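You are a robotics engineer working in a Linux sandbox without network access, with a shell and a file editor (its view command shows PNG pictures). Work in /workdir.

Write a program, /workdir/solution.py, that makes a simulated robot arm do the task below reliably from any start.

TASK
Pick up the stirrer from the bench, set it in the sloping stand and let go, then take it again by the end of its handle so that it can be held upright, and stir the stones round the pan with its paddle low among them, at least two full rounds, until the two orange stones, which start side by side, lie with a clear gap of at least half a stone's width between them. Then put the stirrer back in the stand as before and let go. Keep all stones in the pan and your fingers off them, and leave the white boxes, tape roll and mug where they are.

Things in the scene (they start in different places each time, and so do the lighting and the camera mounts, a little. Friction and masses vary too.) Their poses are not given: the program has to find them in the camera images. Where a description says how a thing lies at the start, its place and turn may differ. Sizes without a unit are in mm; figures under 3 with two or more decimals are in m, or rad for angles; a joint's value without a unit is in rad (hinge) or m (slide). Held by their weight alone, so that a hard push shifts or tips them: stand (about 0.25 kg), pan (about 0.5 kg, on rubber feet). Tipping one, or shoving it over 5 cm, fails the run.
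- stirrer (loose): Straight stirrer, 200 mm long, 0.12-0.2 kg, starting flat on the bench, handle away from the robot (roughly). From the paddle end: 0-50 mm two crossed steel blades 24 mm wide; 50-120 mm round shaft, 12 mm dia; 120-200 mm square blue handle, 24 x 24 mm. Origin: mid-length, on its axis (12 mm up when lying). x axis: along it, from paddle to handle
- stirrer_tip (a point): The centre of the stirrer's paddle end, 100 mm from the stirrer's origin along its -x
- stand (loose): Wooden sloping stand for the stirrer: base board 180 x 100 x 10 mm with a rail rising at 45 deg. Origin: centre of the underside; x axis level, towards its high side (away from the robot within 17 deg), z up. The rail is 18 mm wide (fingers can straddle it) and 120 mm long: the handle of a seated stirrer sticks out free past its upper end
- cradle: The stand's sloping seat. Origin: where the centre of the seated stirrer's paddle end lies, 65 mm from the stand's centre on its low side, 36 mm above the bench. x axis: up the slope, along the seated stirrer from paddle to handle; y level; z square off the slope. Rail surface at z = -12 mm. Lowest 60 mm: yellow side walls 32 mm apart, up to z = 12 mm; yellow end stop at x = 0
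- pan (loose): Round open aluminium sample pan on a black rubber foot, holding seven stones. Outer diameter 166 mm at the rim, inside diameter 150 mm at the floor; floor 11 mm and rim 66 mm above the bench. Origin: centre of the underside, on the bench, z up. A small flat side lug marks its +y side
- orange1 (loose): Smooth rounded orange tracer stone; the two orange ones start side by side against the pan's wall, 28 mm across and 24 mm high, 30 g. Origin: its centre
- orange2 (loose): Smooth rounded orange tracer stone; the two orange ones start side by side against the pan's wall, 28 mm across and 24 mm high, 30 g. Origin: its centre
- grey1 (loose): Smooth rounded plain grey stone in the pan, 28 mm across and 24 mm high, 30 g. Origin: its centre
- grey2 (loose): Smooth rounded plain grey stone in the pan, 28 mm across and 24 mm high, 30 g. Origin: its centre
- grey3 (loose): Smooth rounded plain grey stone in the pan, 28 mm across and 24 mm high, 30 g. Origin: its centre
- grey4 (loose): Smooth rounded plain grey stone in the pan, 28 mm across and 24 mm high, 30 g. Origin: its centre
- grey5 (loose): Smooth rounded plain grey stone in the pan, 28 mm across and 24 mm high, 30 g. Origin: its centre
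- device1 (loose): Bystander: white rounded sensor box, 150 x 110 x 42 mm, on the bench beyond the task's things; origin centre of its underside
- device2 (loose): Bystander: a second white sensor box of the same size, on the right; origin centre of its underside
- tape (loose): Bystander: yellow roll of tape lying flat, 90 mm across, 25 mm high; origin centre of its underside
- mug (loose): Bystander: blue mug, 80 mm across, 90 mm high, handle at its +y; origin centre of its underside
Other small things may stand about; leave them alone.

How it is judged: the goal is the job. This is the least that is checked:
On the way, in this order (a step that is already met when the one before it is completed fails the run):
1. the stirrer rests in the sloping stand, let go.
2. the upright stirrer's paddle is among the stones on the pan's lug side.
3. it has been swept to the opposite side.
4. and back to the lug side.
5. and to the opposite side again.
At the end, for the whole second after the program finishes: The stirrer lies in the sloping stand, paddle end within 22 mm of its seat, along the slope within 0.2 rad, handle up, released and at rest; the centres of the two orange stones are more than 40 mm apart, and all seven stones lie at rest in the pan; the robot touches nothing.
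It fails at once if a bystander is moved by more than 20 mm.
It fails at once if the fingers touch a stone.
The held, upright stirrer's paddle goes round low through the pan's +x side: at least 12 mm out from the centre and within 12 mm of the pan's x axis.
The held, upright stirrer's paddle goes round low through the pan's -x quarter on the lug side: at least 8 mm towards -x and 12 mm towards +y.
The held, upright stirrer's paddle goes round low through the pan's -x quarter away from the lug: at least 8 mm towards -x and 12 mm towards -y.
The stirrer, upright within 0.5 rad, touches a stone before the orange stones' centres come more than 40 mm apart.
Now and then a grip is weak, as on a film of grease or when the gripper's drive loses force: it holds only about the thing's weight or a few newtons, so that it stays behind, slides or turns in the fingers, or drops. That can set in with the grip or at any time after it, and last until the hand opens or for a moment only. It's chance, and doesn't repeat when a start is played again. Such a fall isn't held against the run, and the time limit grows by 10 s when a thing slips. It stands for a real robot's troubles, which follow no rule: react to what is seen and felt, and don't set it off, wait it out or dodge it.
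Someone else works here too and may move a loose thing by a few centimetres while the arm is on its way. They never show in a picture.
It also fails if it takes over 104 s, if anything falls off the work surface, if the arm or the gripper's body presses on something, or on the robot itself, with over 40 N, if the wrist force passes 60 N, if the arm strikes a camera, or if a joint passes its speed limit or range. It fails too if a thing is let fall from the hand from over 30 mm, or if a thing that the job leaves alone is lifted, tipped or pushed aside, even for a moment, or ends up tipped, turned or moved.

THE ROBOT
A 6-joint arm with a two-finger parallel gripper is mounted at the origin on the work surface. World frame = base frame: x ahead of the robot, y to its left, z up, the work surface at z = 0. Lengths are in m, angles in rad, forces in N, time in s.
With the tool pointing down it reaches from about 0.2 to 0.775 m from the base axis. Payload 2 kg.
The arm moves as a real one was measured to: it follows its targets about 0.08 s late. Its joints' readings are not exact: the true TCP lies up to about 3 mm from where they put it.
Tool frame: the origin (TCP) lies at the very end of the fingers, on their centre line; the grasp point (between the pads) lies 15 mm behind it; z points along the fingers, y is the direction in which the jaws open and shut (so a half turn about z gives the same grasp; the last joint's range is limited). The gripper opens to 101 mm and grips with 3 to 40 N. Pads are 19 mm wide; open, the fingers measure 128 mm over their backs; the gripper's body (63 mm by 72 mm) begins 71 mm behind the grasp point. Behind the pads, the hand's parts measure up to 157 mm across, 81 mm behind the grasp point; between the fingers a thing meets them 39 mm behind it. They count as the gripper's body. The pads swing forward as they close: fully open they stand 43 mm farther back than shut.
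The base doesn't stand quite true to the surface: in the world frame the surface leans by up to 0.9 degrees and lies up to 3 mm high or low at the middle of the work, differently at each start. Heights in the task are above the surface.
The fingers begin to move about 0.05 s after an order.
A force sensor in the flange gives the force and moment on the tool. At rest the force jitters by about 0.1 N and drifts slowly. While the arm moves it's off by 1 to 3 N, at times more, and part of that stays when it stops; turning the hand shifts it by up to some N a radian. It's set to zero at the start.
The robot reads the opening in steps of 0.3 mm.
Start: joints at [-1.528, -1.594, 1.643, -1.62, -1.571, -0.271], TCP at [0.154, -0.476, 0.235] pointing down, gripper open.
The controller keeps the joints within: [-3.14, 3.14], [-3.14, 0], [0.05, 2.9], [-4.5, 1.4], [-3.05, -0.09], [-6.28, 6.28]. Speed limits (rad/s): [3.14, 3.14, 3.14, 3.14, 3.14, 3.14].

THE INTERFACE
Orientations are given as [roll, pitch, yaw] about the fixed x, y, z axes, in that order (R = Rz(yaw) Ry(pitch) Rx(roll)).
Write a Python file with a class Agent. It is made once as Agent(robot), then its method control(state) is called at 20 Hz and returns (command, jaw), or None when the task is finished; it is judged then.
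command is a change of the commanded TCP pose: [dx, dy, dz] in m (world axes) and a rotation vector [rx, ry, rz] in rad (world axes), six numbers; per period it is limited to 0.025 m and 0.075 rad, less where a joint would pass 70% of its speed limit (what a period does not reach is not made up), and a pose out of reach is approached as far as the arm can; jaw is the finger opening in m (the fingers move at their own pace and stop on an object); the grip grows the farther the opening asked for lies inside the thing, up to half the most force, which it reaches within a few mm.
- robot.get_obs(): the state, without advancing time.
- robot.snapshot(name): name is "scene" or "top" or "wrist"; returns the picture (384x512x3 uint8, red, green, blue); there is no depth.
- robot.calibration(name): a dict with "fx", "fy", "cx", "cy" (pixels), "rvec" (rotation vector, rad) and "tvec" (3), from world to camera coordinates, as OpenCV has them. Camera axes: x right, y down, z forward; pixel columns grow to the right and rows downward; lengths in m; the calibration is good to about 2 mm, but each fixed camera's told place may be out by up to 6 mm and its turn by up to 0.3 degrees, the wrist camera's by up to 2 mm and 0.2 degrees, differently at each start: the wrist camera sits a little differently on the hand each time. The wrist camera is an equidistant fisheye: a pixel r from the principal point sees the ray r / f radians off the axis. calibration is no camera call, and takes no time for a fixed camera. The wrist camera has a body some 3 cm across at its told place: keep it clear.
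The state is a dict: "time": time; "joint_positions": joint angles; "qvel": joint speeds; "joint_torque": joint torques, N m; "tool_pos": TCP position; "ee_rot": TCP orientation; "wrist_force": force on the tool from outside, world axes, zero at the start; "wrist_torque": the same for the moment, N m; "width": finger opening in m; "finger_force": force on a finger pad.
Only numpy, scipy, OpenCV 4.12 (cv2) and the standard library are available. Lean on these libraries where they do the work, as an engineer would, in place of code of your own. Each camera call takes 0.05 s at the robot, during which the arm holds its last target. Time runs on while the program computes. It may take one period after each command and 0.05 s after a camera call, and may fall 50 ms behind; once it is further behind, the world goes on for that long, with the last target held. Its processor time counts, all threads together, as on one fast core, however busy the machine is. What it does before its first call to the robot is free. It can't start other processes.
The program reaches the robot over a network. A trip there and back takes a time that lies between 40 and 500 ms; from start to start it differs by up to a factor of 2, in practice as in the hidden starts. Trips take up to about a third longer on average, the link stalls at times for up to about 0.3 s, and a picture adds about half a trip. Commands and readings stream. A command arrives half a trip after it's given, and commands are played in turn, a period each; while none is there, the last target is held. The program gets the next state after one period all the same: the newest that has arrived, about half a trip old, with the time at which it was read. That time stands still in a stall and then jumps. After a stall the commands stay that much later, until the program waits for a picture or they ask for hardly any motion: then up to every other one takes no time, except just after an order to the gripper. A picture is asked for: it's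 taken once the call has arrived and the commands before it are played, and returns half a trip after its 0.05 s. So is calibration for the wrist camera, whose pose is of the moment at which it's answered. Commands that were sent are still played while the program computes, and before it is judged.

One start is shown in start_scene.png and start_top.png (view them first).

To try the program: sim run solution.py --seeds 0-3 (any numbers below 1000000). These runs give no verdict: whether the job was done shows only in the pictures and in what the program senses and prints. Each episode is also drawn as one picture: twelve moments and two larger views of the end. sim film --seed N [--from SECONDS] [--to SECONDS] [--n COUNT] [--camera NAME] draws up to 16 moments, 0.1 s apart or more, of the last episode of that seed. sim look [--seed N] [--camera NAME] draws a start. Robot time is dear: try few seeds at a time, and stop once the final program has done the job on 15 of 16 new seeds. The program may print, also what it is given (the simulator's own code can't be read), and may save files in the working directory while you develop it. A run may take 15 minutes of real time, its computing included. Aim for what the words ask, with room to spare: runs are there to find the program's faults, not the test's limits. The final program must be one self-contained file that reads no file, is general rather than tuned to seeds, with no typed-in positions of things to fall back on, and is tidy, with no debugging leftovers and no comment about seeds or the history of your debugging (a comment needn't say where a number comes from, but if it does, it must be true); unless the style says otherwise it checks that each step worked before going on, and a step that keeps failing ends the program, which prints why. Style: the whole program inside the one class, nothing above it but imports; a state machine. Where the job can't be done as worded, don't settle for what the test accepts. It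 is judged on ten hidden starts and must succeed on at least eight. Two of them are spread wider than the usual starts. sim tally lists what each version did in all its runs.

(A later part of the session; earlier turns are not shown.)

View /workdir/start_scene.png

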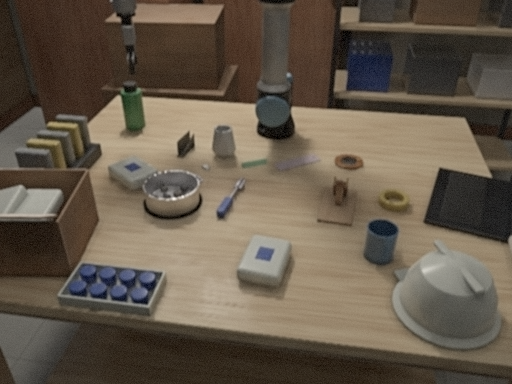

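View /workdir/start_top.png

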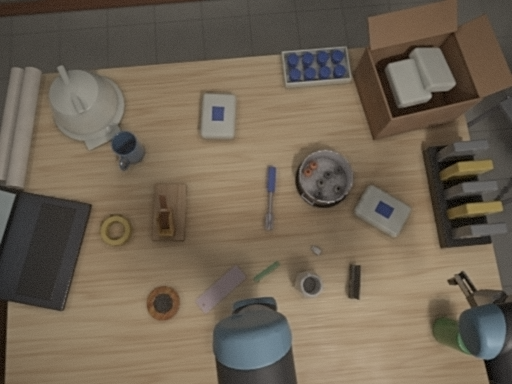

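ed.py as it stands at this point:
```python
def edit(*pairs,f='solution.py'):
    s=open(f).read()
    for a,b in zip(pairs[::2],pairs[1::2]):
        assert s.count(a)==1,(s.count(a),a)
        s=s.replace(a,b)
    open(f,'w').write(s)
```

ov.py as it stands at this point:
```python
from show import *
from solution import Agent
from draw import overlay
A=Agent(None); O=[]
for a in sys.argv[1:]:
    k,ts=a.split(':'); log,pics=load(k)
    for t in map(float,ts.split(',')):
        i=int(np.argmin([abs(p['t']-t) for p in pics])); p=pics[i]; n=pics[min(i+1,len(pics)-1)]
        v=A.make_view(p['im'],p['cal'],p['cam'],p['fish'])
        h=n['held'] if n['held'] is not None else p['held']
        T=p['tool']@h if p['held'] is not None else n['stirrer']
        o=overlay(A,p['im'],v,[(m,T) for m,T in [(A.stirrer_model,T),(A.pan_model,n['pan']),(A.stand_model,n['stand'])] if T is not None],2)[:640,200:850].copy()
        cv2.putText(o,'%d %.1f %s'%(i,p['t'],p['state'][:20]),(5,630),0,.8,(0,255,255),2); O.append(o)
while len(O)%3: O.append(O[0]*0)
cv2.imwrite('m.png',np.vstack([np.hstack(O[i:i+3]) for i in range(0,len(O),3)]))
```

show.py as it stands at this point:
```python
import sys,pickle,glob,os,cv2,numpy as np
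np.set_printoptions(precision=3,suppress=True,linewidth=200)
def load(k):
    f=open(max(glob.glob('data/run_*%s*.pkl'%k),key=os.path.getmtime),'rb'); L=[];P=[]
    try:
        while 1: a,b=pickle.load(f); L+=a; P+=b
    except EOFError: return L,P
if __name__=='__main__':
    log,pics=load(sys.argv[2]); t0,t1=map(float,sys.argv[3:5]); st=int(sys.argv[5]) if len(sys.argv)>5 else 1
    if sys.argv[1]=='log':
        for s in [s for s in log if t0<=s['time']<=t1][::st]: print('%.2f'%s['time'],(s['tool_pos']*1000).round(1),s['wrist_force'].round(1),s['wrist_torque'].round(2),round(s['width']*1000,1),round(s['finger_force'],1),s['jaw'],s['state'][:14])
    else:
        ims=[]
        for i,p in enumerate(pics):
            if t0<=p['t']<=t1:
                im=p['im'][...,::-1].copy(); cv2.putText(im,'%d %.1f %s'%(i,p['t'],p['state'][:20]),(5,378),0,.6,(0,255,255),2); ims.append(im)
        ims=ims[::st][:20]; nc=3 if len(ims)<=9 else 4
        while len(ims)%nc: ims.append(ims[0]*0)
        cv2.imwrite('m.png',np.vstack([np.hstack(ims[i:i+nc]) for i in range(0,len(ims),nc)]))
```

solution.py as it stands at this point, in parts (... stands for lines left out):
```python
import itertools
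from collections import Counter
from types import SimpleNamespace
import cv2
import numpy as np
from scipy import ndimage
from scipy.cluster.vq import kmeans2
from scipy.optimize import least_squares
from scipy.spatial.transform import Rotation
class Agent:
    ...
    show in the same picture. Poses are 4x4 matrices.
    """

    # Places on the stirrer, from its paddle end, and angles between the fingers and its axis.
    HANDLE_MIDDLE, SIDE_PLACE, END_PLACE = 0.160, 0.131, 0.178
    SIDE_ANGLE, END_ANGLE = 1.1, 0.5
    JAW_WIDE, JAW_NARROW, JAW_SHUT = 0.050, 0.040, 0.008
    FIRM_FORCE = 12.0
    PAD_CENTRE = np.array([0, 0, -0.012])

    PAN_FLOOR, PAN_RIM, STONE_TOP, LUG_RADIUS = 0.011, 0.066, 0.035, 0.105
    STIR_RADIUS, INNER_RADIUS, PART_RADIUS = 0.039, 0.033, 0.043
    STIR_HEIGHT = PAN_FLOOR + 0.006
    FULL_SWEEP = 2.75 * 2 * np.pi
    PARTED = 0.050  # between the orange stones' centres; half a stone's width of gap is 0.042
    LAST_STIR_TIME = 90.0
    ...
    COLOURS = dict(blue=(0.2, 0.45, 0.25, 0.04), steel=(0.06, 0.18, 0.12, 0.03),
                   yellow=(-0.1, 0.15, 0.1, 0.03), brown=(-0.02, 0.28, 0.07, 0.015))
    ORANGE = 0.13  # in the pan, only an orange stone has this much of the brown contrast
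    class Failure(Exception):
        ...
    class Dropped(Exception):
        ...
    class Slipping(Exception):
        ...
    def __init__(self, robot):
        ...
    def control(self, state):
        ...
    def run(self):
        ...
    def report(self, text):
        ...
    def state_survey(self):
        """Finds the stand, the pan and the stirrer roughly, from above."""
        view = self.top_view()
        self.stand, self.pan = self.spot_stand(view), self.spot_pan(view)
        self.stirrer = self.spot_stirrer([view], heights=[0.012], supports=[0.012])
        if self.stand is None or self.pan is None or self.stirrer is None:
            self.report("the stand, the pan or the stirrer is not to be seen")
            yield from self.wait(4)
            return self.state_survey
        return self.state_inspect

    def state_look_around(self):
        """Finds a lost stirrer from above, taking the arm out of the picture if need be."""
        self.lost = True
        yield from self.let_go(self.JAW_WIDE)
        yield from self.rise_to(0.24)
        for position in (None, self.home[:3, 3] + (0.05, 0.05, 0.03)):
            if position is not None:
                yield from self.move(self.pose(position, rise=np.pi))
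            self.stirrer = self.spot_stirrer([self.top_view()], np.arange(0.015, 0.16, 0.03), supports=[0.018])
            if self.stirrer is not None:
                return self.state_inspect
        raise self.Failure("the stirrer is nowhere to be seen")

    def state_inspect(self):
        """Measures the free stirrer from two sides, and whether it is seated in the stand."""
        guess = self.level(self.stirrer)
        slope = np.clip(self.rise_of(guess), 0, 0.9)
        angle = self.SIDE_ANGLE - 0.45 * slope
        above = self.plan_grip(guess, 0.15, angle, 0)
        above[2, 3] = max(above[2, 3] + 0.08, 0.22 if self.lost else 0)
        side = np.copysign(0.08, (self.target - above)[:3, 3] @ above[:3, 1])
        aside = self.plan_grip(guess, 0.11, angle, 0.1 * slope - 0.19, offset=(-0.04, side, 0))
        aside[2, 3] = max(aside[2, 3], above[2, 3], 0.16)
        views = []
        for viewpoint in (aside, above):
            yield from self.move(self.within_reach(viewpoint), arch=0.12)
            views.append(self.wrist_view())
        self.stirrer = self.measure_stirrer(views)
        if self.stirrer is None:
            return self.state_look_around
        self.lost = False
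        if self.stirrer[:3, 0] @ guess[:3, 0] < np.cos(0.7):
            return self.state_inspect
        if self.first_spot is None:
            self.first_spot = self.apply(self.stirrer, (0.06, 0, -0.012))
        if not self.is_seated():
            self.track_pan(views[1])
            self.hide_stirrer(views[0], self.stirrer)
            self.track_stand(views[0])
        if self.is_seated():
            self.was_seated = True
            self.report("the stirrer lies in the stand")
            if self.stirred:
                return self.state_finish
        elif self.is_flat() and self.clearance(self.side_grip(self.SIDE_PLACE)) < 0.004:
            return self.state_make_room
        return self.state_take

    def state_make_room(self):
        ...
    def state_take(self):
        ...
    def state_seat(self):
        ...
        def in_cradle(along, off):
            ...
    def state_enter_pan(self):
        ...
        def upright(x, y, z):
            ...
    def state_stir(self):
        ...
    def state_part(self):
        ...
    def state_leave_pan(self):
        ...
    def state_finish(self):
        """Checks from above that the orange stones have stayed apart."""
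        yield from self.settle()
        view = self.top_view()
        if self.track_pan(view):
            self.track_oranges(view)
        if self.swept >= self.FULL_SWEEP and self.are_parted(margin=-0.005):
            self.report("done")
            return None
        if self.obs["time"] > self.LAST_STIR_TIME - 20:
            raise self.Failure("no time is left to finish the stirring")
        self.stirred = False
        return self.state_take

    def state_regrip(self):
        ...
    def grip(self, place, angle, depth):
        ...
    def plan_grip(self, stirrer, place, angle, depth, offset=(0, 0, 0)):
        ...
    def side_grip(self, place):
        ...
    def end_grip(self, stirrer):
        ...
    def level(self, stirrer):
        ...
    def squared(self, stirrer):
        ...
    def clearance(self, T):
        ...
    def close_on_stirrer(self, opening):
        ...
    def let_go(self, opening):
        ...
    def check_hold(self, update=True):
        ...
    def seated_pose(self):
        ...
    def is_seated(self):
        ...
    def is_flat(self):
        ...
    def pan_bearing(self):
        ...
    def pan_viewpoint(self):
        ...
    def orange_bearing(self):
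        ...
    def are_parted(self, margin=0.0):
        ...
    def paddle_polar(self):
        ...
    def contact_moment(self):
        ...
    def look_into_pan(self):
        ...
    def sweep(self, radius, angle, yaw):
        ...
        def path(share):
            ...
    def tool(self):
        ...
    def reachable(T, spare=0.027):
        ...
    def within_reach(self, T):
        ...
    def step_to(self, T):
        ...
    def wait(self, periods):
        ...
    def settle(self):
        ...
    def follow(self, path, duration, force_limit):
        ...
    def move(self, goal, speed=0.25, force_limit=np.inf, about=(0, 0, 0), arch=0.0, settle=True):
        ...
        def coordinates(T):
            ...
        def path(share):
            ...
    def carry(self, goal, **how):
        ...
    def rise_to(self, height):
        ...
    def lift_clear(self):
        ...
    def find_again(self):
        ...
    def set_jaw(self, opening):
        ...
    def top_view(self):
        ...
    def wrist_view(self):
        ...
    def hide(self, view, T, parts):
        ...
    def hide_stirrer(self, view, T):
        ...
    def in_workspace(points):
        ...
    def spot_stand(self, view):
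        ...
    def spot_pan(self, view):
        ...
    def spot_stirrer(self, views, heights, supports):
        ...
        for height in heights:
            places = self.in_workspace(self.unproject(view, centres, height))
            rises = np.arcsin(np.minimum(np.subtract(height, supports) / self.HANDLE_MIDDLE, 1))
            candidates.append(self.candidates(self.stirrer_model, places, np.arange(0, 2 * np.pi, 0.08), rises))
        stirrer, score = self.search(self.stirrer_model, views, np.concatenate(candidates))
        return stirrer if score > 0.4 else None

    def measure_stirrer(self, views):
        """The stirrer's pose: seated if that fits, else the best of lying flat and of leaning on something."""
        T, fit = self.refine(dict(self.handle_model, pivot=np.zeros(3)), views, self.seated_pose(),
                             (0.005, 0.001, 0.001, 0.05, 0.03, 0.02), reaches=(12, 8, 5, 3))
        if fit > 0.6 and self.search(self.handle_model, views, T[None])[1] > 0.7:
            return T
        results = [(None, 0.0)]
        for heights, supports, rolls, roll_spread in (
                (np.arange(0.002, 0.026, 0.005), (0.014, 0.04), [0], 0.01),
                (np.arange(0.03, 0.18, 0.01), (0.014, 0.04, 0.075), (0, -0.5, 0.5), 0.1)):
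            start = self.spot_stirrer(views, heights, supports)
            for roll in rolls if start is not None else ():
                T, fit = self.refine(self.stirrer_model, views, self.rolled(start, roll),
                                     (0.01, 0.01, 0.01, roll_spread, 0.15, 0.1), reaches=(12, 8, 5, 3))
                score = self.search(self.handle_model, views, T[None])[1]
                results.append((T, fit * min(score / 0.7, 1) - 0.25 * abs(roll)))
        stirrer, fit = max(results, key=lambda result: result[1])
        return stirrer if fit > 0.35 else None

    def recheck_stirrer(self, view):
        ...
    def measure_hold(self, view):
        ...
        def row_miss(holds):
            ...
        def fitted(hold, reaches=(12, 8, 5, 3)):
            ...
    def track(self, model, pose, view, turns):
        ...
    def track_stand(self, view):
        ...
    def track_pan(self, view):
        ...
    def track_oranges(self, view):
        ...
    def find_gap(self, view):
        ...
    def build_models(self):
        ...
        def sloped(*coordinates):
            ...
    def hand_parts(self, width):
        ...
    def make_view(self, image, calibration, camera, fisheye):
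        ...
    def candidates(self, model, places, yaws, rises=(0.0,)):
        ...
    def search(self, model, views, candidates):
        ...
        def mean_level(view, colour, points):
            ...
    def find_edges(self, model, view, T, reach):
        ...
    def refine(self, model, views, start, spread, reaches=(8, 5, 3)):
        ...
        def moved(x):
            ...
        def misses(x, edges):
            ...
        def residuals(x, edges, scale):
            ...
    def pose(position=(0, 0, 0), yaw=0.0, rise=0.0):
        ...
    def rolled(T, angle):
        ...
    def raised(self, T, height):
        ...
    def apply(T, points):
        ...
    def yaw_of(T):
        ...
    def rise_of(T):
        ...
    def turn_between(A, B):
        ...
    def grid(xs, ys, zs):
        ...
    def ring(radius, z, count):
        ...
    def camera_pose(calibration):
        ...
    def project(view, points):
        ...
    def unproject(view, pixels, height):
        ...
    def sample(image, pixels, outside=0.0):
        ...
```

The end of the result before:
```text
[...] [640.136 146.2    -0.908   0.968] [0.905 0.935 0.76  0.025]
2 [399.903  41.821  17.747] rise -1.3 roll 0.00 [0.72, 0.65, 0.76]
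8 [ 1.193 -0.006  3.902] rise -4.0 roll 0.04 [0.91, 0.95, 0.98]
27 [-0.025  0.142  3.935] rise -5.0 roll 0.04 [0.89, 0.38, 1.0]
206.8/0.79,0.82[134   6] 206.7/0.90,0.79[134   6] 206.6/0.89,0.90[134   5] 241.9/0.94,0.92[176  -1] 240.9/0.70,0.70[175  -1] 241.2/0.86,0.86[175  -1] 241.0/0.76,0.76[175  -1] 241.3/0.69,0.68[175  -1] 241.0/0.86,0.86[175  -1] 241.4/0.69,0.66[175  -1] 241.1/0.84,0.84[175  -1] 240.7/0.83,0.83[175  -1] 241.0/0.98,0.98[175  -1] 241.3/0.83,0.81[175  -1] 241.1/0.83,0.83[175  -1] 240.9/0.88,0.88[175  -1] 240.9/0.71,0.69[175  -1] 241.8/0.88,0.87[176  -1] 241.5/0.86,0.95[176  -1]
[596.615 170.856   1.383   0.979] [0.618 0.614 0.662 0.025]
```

```bash
cd /workdir; python3 - <<'E'
from ed import edit
s=open('solution.py').read()
def between(a,b): i=s.index(a); return s[i:s.index(b,i)]
edit(between('    def measure_stirrer','        results = [(None'),'''    def measure_seated(self, views):
        """The stirrer's pose if its handle shows where the stand would hold it, else None."""
        T, fit = self.refine(dict(self.handle_model, pivot=np.zeros(3)), views, self.seated_pose(),
                             (0.005, 0.001, 0.001, 0.05, 0.03, 0.02), reaches=(12, 8, 5, 3))
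        return T if fit > 0.55 and self.search(self.handle_model, views, T[None])[1] > 0.7 else None

    def measure_stirrer(self, views):
        """The stirrer's pose: seated if that fits, else the best of lying flat and of leaning on something."""
        seated = self.measure_seated(views)
        if seated is not None:
            return seated
''',
'''            self.hide_stirrer(views[0], self.stirrer)
            self.track_stand(views[0])
''','''            if self.track_stand(views[0]) and (seated := self.measure_seated(views)) is not None:
                self.stirrer = seated
''')
E
cat > go.sh <<'E'
cat solution.py harness.part $2 > dev.py; sim run dev.py --seeds $1 > o.txt; cat o.txt >> all.txt; grep -v '^         ' o.txt | grep -v 's  stir$' | sed -E 's/^ +([0-9.]+) s  /@\1 /; s/orange stones ([0-9]+) mm apart/o\1/; s/peaks.*limit\): //' | tr '\n' '~' | sed 's/~@/ | /g' | tr '~' '\n'
E
bash go.sh 5,7,8,9,10
```

```text
seed 5: ran (64.58 s, 3.22 s of it while the program computed)
  {'wrist_N': 4.73, 'joint_speed': 0.68}
  printed:
    data/run_196435564.pkl | 0.0 survey | 0.0 inspect | 5.4 take | 9.2 seat | 15.5 inspect | 18.0 the stirrer lies in the stand | 18.0 take | 21.7 enter_pan | 24.8 o28 | 29.0 o28 | 30.9 o43 | 32.9 o35 | 34.8 o36 | 36.7 o30 | 38.6 o35 | 40.2 part | 40.6 o33 | 43.9 o54 | 45.9 o49 | 47.8 o50 | 48.7 part | 49.2 o49 | 52.4 o72 | 52.4 leave_pan | 54.7 o73 | 54.7 3.4 rounds stirred | 54.7 seat | 60.6 inspect | 63.0 the stirrer lies in the stand | 63.0 finish | 63.0 o71 | 63.0 done
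seed 7: ran (73.38 s, 3.48 s of it while the program computed)
  {'wrist_N': 5.13, 'joint_speed': 0.65}
  printed:
    data/run_196478561.pkl | 0.0 survey | 0.0 inspect | 5.6 take | 8.7 slip: the grip has lost force; putting the stirrer back | 10.3 inspect | 13.2 take | 17.4 seat | 23.8 inspect | 26.4 the stirrer lies in the stand | 26.4 take | 30.2 enter_pan | 33.2 o28 | 37.5 o28 | 39.5 o37 | 43.7 o32 | 48.9 part | 49.3 o31 | 52.6 o52 | 56.5 o53 | 57.3 part | 57.6 o51 | 61.0 o85 | 61.0 leave_pan | 63.6 o88 | 63.6 3.3 rounds stirred | 63.6 seat | 69.2 inspect | 71.7 the stirrer lies in the stand | 71.7 finish | 71.8 done
seed 8: ran (69.59 s, 3.54 s of it while the program computed)
  {'wrist_N': 4.59, 'joint_speed': 0.59}; upsets: ['stirrer was moved 16 mm at 5.4 s']
  printed:
    data/run_196439301.pkl | 0.0 survey | 0.0 inspect | 6.2 look_around | 7.6 inspect | 10.6 inspect | 14.1 take | 18.2 seat | 24.9 inspect | 27.7 the stirrer lies in the stand | 27.7 take | 31.7 enter_pan | 34.8 o27 | 39.2 o24 | 41.4 o39 | 43.4 o40 | 45.4 o48 | 47.5 o39 | 51.0 part | 51.6 o44 | 54.9 o86 | 57.0 o86 | 57.0 leave_pan | 59.4 o80 | 59.4 2.8 rounds stirred | 59.4 seat | 65.3 inspect | 67.9 the stirrer lies in the stand | 67.9 finish | 68.0 o82 | 68.0 done
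seed 9: ran (65.94 s, 3.42 s of it while the program computed)
  {'wrist_N': 4.7, 'joint_speed': 0.66}; upsets: ['stirrer was moved 22 mm at 4.7 s']
  printed:
    data/run_196432732.pkl | 0.0 survey | 0.0 inspect | 5.5 look_around | 7.0 inspect | 9.6 inspect | 12.7 take | 16.4 seat | 22.9 inspect | 25.3 the stirrer lies in the stand | 25.3 take | 29.0 enter_pan | 32.7 o30 | 36.8 o30 | 38.7 o36 | 42.5 o34 | 46.3 o27 | 48.3 part | 48.6 o28 | 51.9 o76 | 53.7 leave_pan | 55.9 o80 | 55.9 2.8 rounds stirred | 55.9 seat | 62.0 inspect | 64.4 the stirrer lies in the stand | 64.4 finish | 64.4 o77 | 64.4 done
seed 10: ran (58.06 s, 3.03 s of it while the program computed)
  {'wrist_N': 4.87, 'joint_speed': 0.66}
  printed:
    data/run_310108773.pkl | 0.0 survey | 0.0 inspect | 5.3 take | 9.0 seat | 15.2 inspect | 17.6 the stirrer lies in the stand | 17.6 take | 21.2 enter_pan | 24.3 o30 | 28.6 o26 | 32.4 o26 | 34.4 o41 | 39.0 part | 39.4 o40 | 42.6 o79 | 46.5 o77 | 46.5 leave_pan | 48.6 o78 | 48.6 2.8 rounds stirred | 48.6 seat | 54.2 inspect | 56.5 the stirrer lies in the stand | 56.5 finish | 56.5 o76 | 56.5 done
seed 5 drawn, picture: /workdir/pics/film_14_5.png
seed 7 drawn, picture: /workdir/pics/film_14_7.png
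seed 8 drawn, picture: /workdir/pics/film_14_8.png
seed 9 drawn, picture: /workdir/pics/film_14_9.png
seed 10 drawn, picture: /workdir/pics/film_14_10.png
5 run
```

```bash
cd /workdir; for s in 8 9; do sed -n "/^seed $s:/,/ seat\$/p" o.txt; done; python3 show.py log 196478561 7.9 10.3 2; python3 ov.py 196439301:7.6,9.5,10.6 196435564:24.8,40.6,43.9 196478561:33.2,52.6,63.6
```

View /workdir/m.png

View /workdir/pics/film_14_7.png

```text
seed 8: ran (69.59 s, 3.54 s of it while the program computed)
  peaks (forces smoothed over 0.04 s; joint_speed as a share of its limit): {'wrist_N': 4.59, 'joint_speed': 0.59}; upsets: ['stirrer was moved 16 mm at 5.4 s']
  printed:
    data/run_196439301.pkl
      0.0 s  survey
      0.0 s  inspect
             stirrer None
      6.2 s  look_around
      7.6 s  inspect
             stirrer [397.7, -65.9, 17.4] yaw -24.9 rise -2.1 [1.0, 0.81, 0.85]
              in cradle [-29.5, 223.8, 3.2] yaw -18.2 rise -44.3 roll 0.00
     10.6 s  inspect
             stirrer [396.8, -65.7, 13.3] yaw -24.9 rise -0.3 [0.88, 0.76, 0.75]
              in cradle [-33.0, 224.0, 0.9] yaw -18.2 rise -42.5 roll 0.00
             pan None
             stand [472.4, -287.8, 0.7] yaw 10.1 rise 0.0 [0.33, 0.7]
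     14.1 s  take
             held [116.6, -0.6, 54.1] yaw 0.1 rise 207.1 [0.68, 0.64] [133.9, 0.8, 5.7] 18.0
     18.2 s  seat
seed 9: ran (65.94 s, 3.42 s of it while the program computed)
  peaks (forces smoothed over 0.04 s; joint_speed as a share of its limit): {'wrist_N': 4.7, 'joint_speed': 0.66}; upsets: ['stirrer was moved 22 mm at 4.7 s']
  printed:
    data/run_196432732.pkl
      0.0 s  survey
      0.0 s  inspect
             stirrer None
      5.5 s  look_around
      7.0 s  inspect
             stirrer [393.8, 45.0, 12.4] yaw -20.7 rise -0.9 [0.83, 0.77, 0.66]
              in cradle [-128.2, -221.4, 94.8] yaw -28.8 rise -39.2 roll -0.00
      9.6 s  inspect
             stirrer [394.2, 45.8, 12.5] yaw -20.8 rise 0.9 [0.75, 0.67, 0.57]
              in cradle [-127.7, -220.7, 94.4] yaw -31.1 rise -36.5 roll 0.06
             pan None
             stand None
     12.7 s  take
             held [116.9, 0.6, 53.2] yaw -0.0 rise 206.8 [0.7, 0.7] [133.8, -0.7, 5.6] 17.8
     16.4 s  seat
7.90 [539.1 -11.3  15.1] [-1.8 -3.2 -0.3] [-0.3  -0.71  0.06] 40.0 0.0 0.04 take
7.99 [539.2 -11.3  12.1] [-1.7 -3.7  0.6] [-0.29 -0.72  0.06] 40.0 0.0 0.04 take
8.10 [539.3 -11.3  10.2] [-1.5 -3.1 -0.4] [-0.28 -0.71  0.06] 40.0 0.0 0.008 take
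8.20 [539.3 -11.3   9.8] [-1.7 -3.4 -0.4] [-0.31 -0.72  0.07] 40.0 0.0 0.008 take
8.30 [539.3 -11.3   9.8] [-1.8 -3.6 -0.6] [-0.31 -0.72  0.05] 38.1 0.0 0.008 take
8.40 [539.3 -11.3   9.8] [-0.8 -2.9  1.8] [ 0.29 -0.74 -0.23] 25.6 1.3 0.008 take
8.50 [539.5 -11.4  10. ] [-1.1 -4.1  2.5] [-0.25 -0.47  0.1 ] 23.3 18.5 0.008 take
8.60 [539.5 -11.4  10. ] [-1.1 -4.2  2.7] [-0.25 -0.47  0.1 ] 23.3 18.5 0.008 take
8.69 [539.4 -11.4   9.9] [-1.3 -3.8  0.8] [-0.23 -0.67  0.06] 23.6 11.3 0.008 slip: the grip
8.80 [539.4 -11.4   9.9] [-1.2 -3.5  0.4] [-0.24 -0.72  0.06] 23.6 10.6 0.008 slip: the grip
8.90 [539.3 -11.3  10.7] [-1.8 -3.6 -1.3] [-0.33 -0.77  0.06] 23.6 10.2 0.008 slip: the grip
9.00 [539.3 -11.3  11.4] [-1.7 -2.9 -1.4] [-0.32 -0.8   0.06] 23.6 9.8 0.04 slip: the grip
9.10 [539.3 -11.3  11.7] [-1.5 -3.1 -1.8] [-0.32 -0.79  0.05] 23.6 9.7 0.04 slip: the grip
9.20 [539.3 -11.3  11.8] [-1.6 -2.8 -0.3] [-0.27 -0.7   0.05] 31.8 0.0 0.04 slip: the grip
9.30 [539.3 -11.4  11.8] [-1.7 -3.  -0.4] [-0.29 -0.68  0.05] 40.0 0.0 0.04 slip: the grip
9.39 [539.3 -11.3  11.8] [-1.7 -2.9 -0.5] [-0.29 -0.71  0.06] 40.0 0.0 0.04 slip: the grip
9.50 [539.3 -11.3  11.8] [-1.8 -3.2 -0.7] [-0.29 -0.74  0.05] 40.0 0.0 0.04 slip: the grip
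9.60 [539.1 -11.3  13.6] [-1.7 -2.2 -0.8] [-0.3  -0.76  0.06] 40.0 0.0 0.04 slip: the grip
9.69 [538.8 -11.1  20.5] [-1.7 -3.2 -1.1] [-0.3  -0.76  0.05] 40.0 0.0 0.04 slip: the grip
9.80 [538.5 -11.   32.3] [-1.8 -3.3 -0.6] [-0.3  -0.69  0.06] 40.0 0.0 0.04 slip: the grip
9.90 [538.4 -10.9  40.1] [-1.1 -3.5 -0.1] [-0.29 -0.66  0.06] 40.0 0.0 0.04 slip: the grip
10.00 [538.1 -10.8  43.8] [-1.3 -2.7 -1.3] [-0.3  -0.78  0.04] 40.0 0.0 0.04 slip: the grip
10.10 [537.9 -10.8  52.7] [-2.  -3.1 -1.8] [-0.32 -0.76  0.05] 40.0 0.0 0.04 slip: the grip
10.19 [538.  -10.8  66.2] [-2.1 -3.3 -1.5] [-0.31 -0.73  0.05] 40.0 0.0 0.04 slip: the grip
10.30 [538.2 -10.8  84. ] [-1.7 -2.6 -0.3] [-0.29 -0.7   0.05] 40.0 0.0 0.04 inspect
```

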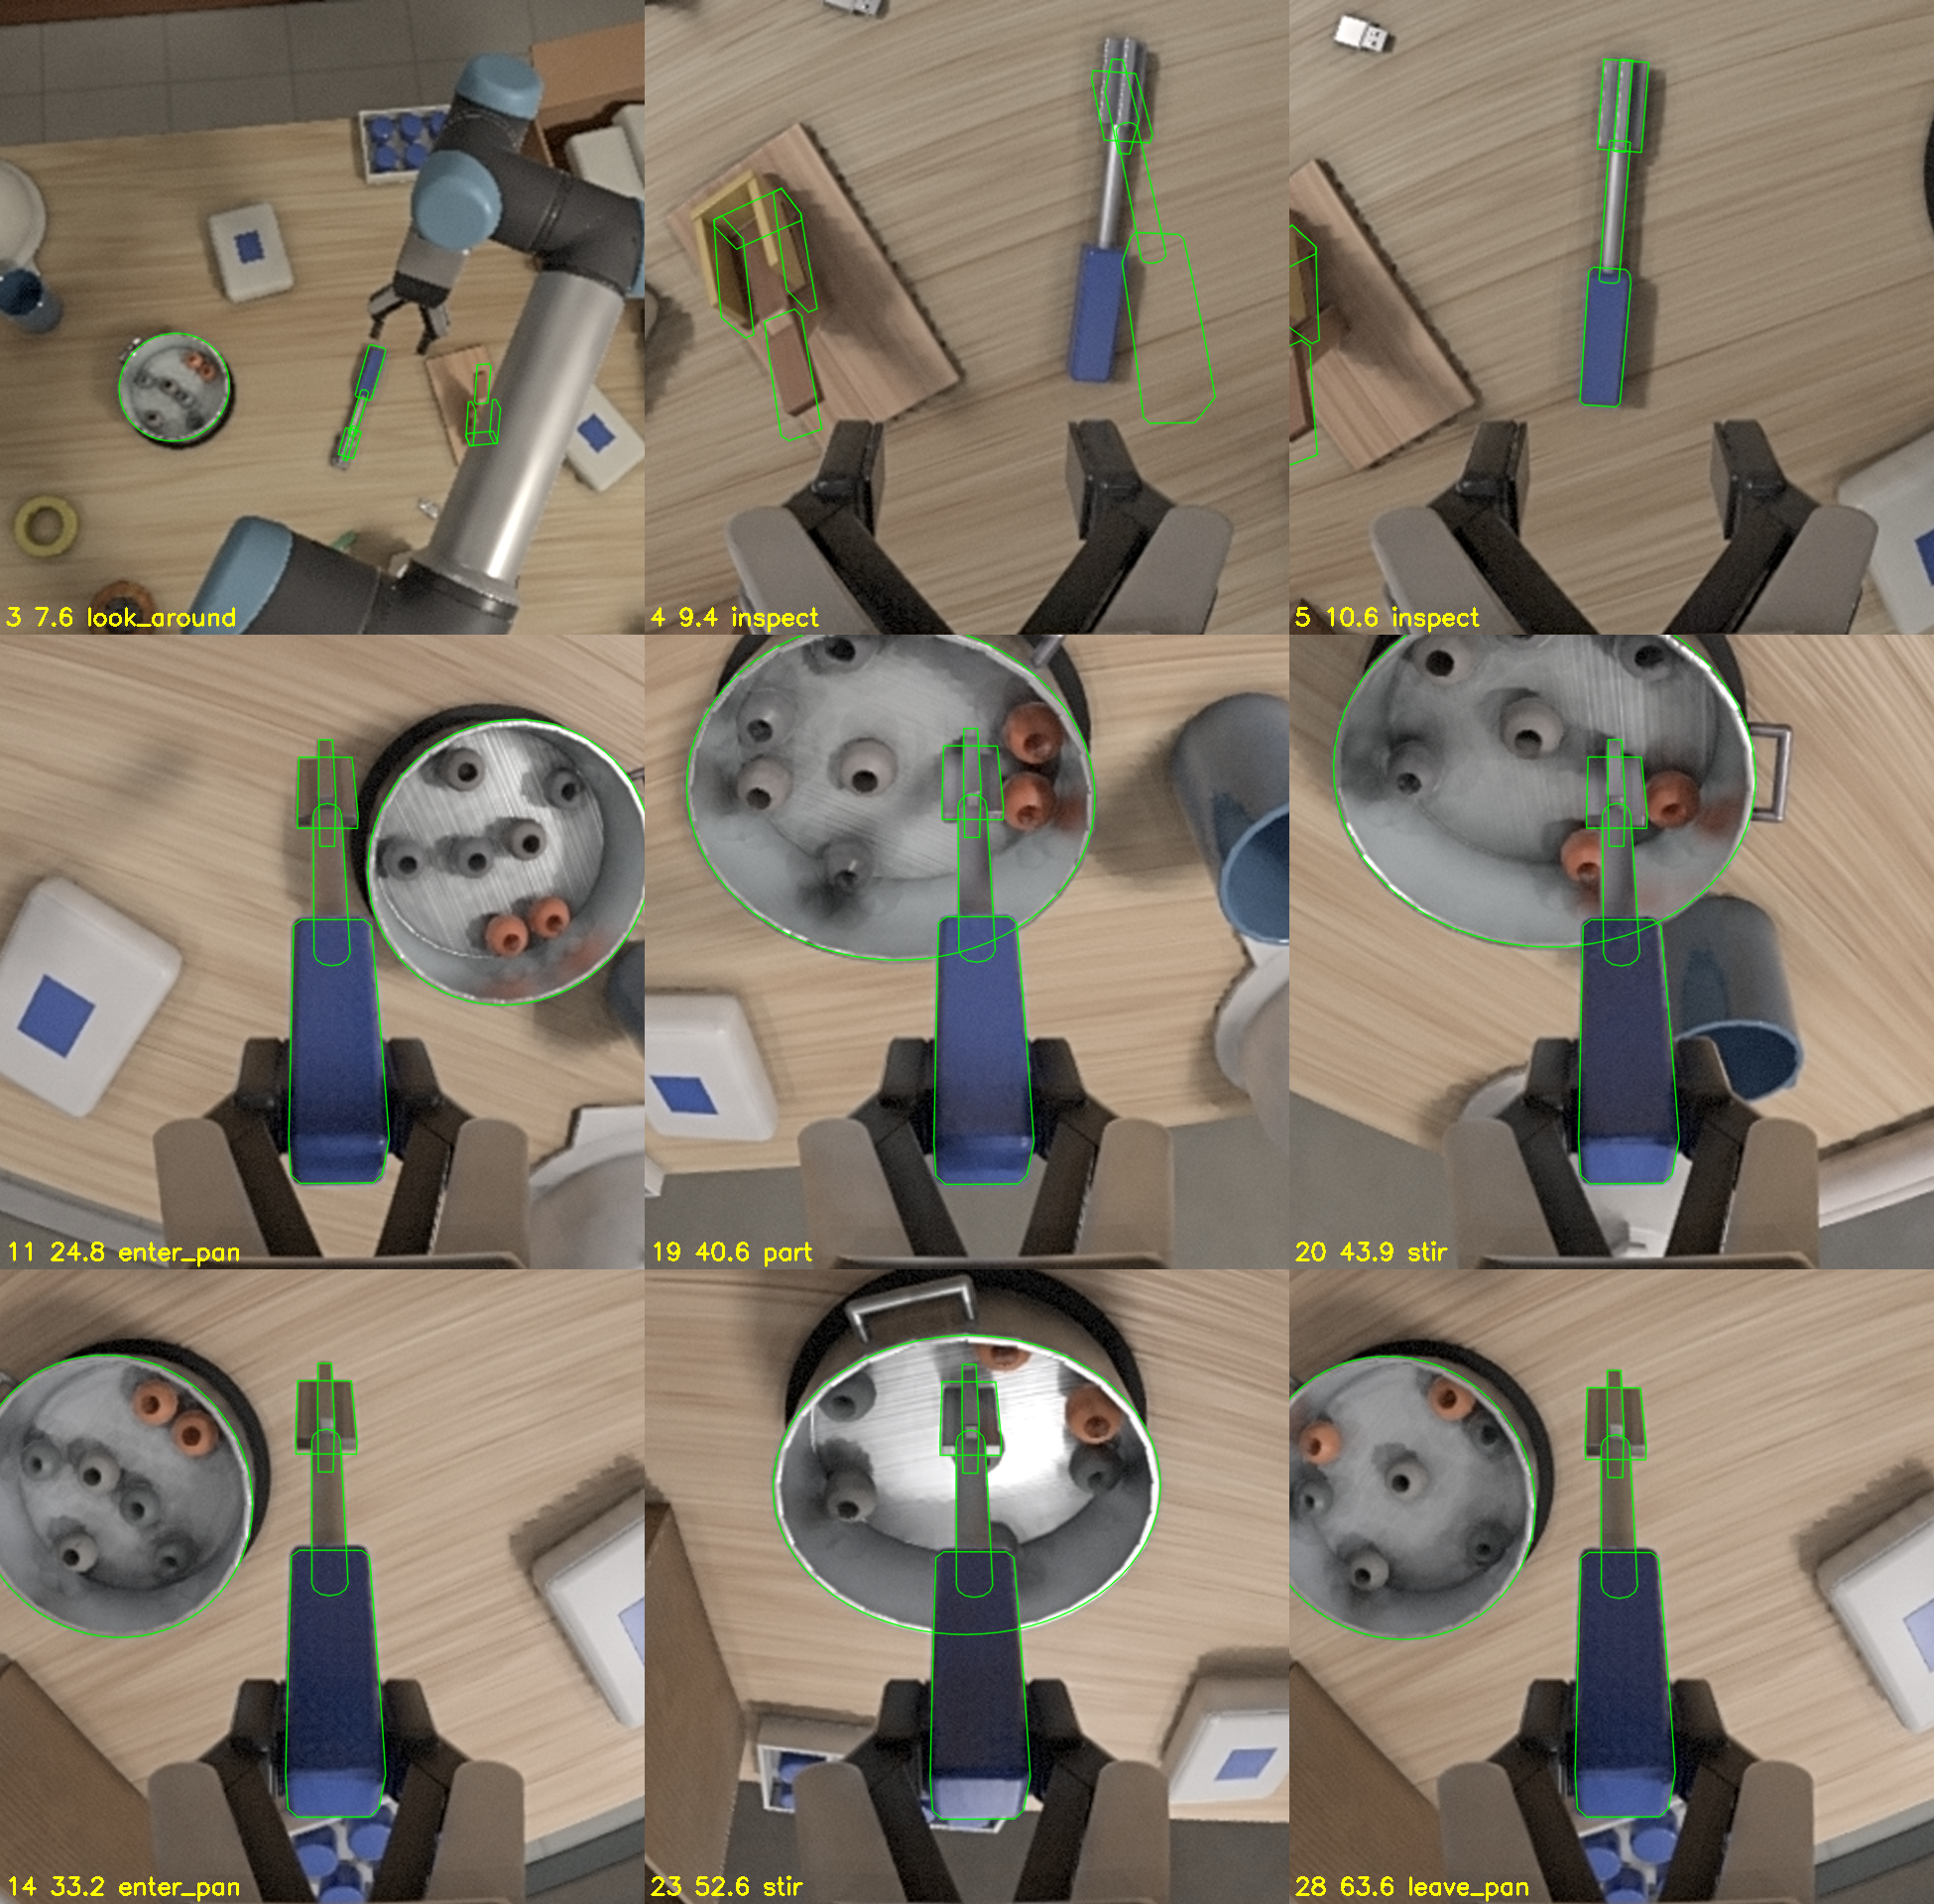

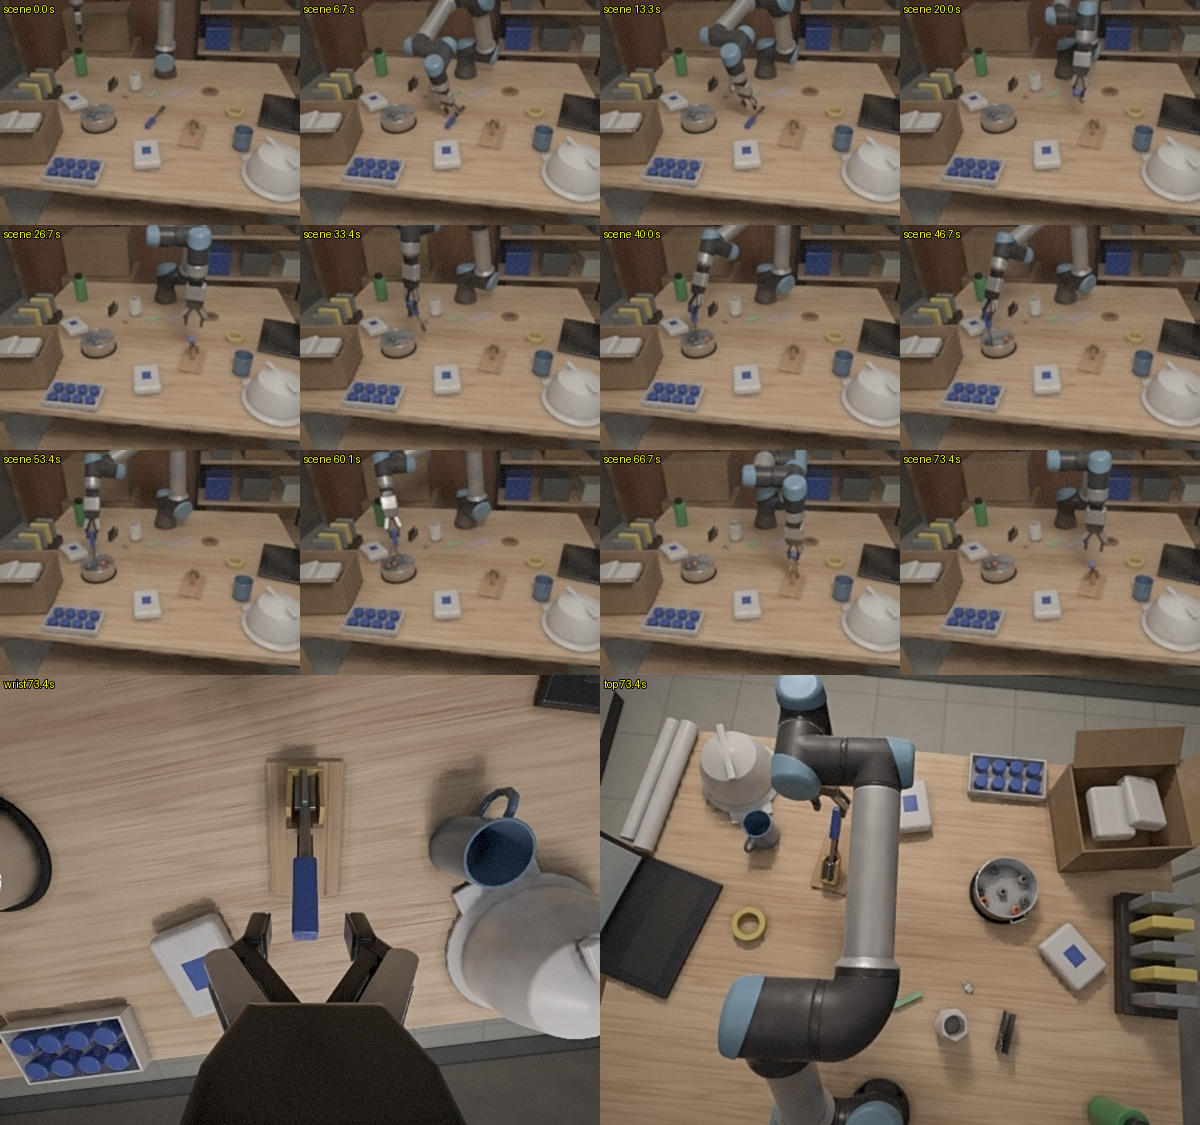

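```bash
cd /workdir; python3 - <<'E'
from show import *
for f in sorted(glob.glob('data/run_*'),key=os.path.getmtime)[2:]:
    log,_=load(f[9:-4]); x=[s['finger_force'] for s in log if s['jaw']<.01 and s['state'][:4] in('stir','oran','part','seat','ente','leav')]; print(f,round(min(x),1),round(max(x),1))
from ed import edit
edit('FIRM_FORCE = 12.0','FIRM_FORCE = 14.0',
'''        self.stirrer = self.measure_stirrer(views)
        if self.stirrer is None:
            return self.state_look_around
        self.lost = False
''','''        stirrer = self.measure_stirrer(views)
        if stirrer is None:
            # It may have been moved between the two pictures; then the second one shows where to.
            height = self.apply(guess, (self.HANDLE_MIDDLE, 0, 0))[2]
            self.stirrer = None if self.lost else self.spot_stirrer(views[1:], [height], [guess[2, 3]])
            self.lost = True
            return self.state_look_around if self.stirrer is None else self.state_inspect
        self.stirrer, self.lost = stirrer, False
''',
'''            self.stirrer = self.spot_stirrer([self.top_view()], np.arange(0.015, 0.16, 0.03), supports=[0.018])
            if self.stirrer is not None:
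                return self.state_inspect
''','''            view = self.top_view()
            for heights in ([0.015, 0.045, 0.075], [0.1, 0.12, 0.14]):
                self.stirrer = self.spot_stirrer([view], heights, supports=[0.018])
                if self.stirrer is not None:
                    return self.state_inspect
''')
E
cat > inj.sh <<'E'
# seed state occurrence delay jaw duration
cat > inj.part <<F
    def inject(s,st,r):
        if not hasattr(s,'_t0') and s.visits['$2']>=$3: s._t0=st['time']+$4; s._on=True
        if hasattr(s,'_t0') and s._on and st['time']>s._t0:
            if r[1]>.02 or st['time']>s._t0+$6: s._on=False; print('%5.1f s  INJECTED since %.1f'%(st['time'],s._t0))
            else: return r[0],$5
        return r
F
bash go.sh $1 inj.part
E
bash inj.sh 11 seat 1 0.8 0.0240 30; bash inj.sh 12 stir 3 0.6 0.0240 30
```

```text
data/run_9141764049.pkl 18.1 21.6
data/run_9141762659.pkl 18.1 20.3
data/run_9627207110.pkl 18.1 21.3
data/run_9627028179.pkl 17.6 20.5
data/run_9627100126.pkl 17.3 20.8
data/run_196435564.pkl 17.7 20.5
data/run_196432732.pkl 14.5 23.0
data/run_196439301.pkl 18.0 21.9
data/run_196478561.pkl 18.1 21.7
data/run_310108773.pkl 17.6 21.4
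seed 11: ran (74.98 s, 4.59 s of it while the program computed)
  {'wrist_N': 4.87, 'joint_speed': 0.67}
  printed:
    data/run_646914690.pkl | 0.0 survey | 0.0 inspect | 5.1 take | 8.9 seat | 9.7 slip: the grip has lost force | 9.7 regrip | 16.9 INJECTED since 9.6 | 18.5 the fingers missed the handle | 18.5 the stirrer has left the fingers | 18.5 look_around | 19.6 inspect | 23.4 take | 27.5 seat | 33.6 inspect | 36.1 the stirrer lies in the stand | 36.1 take | 39.7 enter_pan | 42.8 o28 | 47.0 o27 | 48.9 o33 | 50.8 o32 | 52.6 o35 | 56.4 o35 | 57.9 part | 58.2 o34 | 61.4 o77 | 63.3 o79 | 63.3 leave_pan | 65.7 o83 | 65.7 2.8 rounds stirred | 65.7 seat | 71.1 inspect | 73.4 the stirrer lies in the stand | 73.4 finish | 73.5 o84 | 73.5 done
seed 11 drawn, picture: /workdir/pics/film_15_11.png
1 run
seed 12: ran (71.64 s, 3.17 s of it while the program computed)
  {'wrist_N': 5.08, 'joint_speed': 0.68}
  printed:
    data/run_768381050.pkl | 0.0 survey | 0.0 inspect | 5.7 take | 9.8 seat | 16.5 inspect | 19.1 the stirrer lies in the stand | 19.1 take | 23.1 enter_pan | 26.9 o29 | 31.4 o29 | 33.5 o41 | 35.6 o40 | 36.1 slip: the grip has lost force | 36.1 regrip | 38.4 INJECTED since 35.7 | 40.2 o39 | 42.3 o31 | 44.3 o38 | 46.3 o37 | 48.3 o35 | 50.3 o35 | 52.3 o35 | 54.7 part | 55.2 o42 | 58.5 o87 | 58.5 leave_pan | 60.9 o80 | 60.9 3.0 rounds stirred | 60.9 seat | 67.4 inspect | 69.9 the stirrer lies in the stand | 69.9 finish | 69.9 o82 | 69.9 done
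seed 12 drawn, picture: /workdir/pics/film_16_12.png
1 run
```

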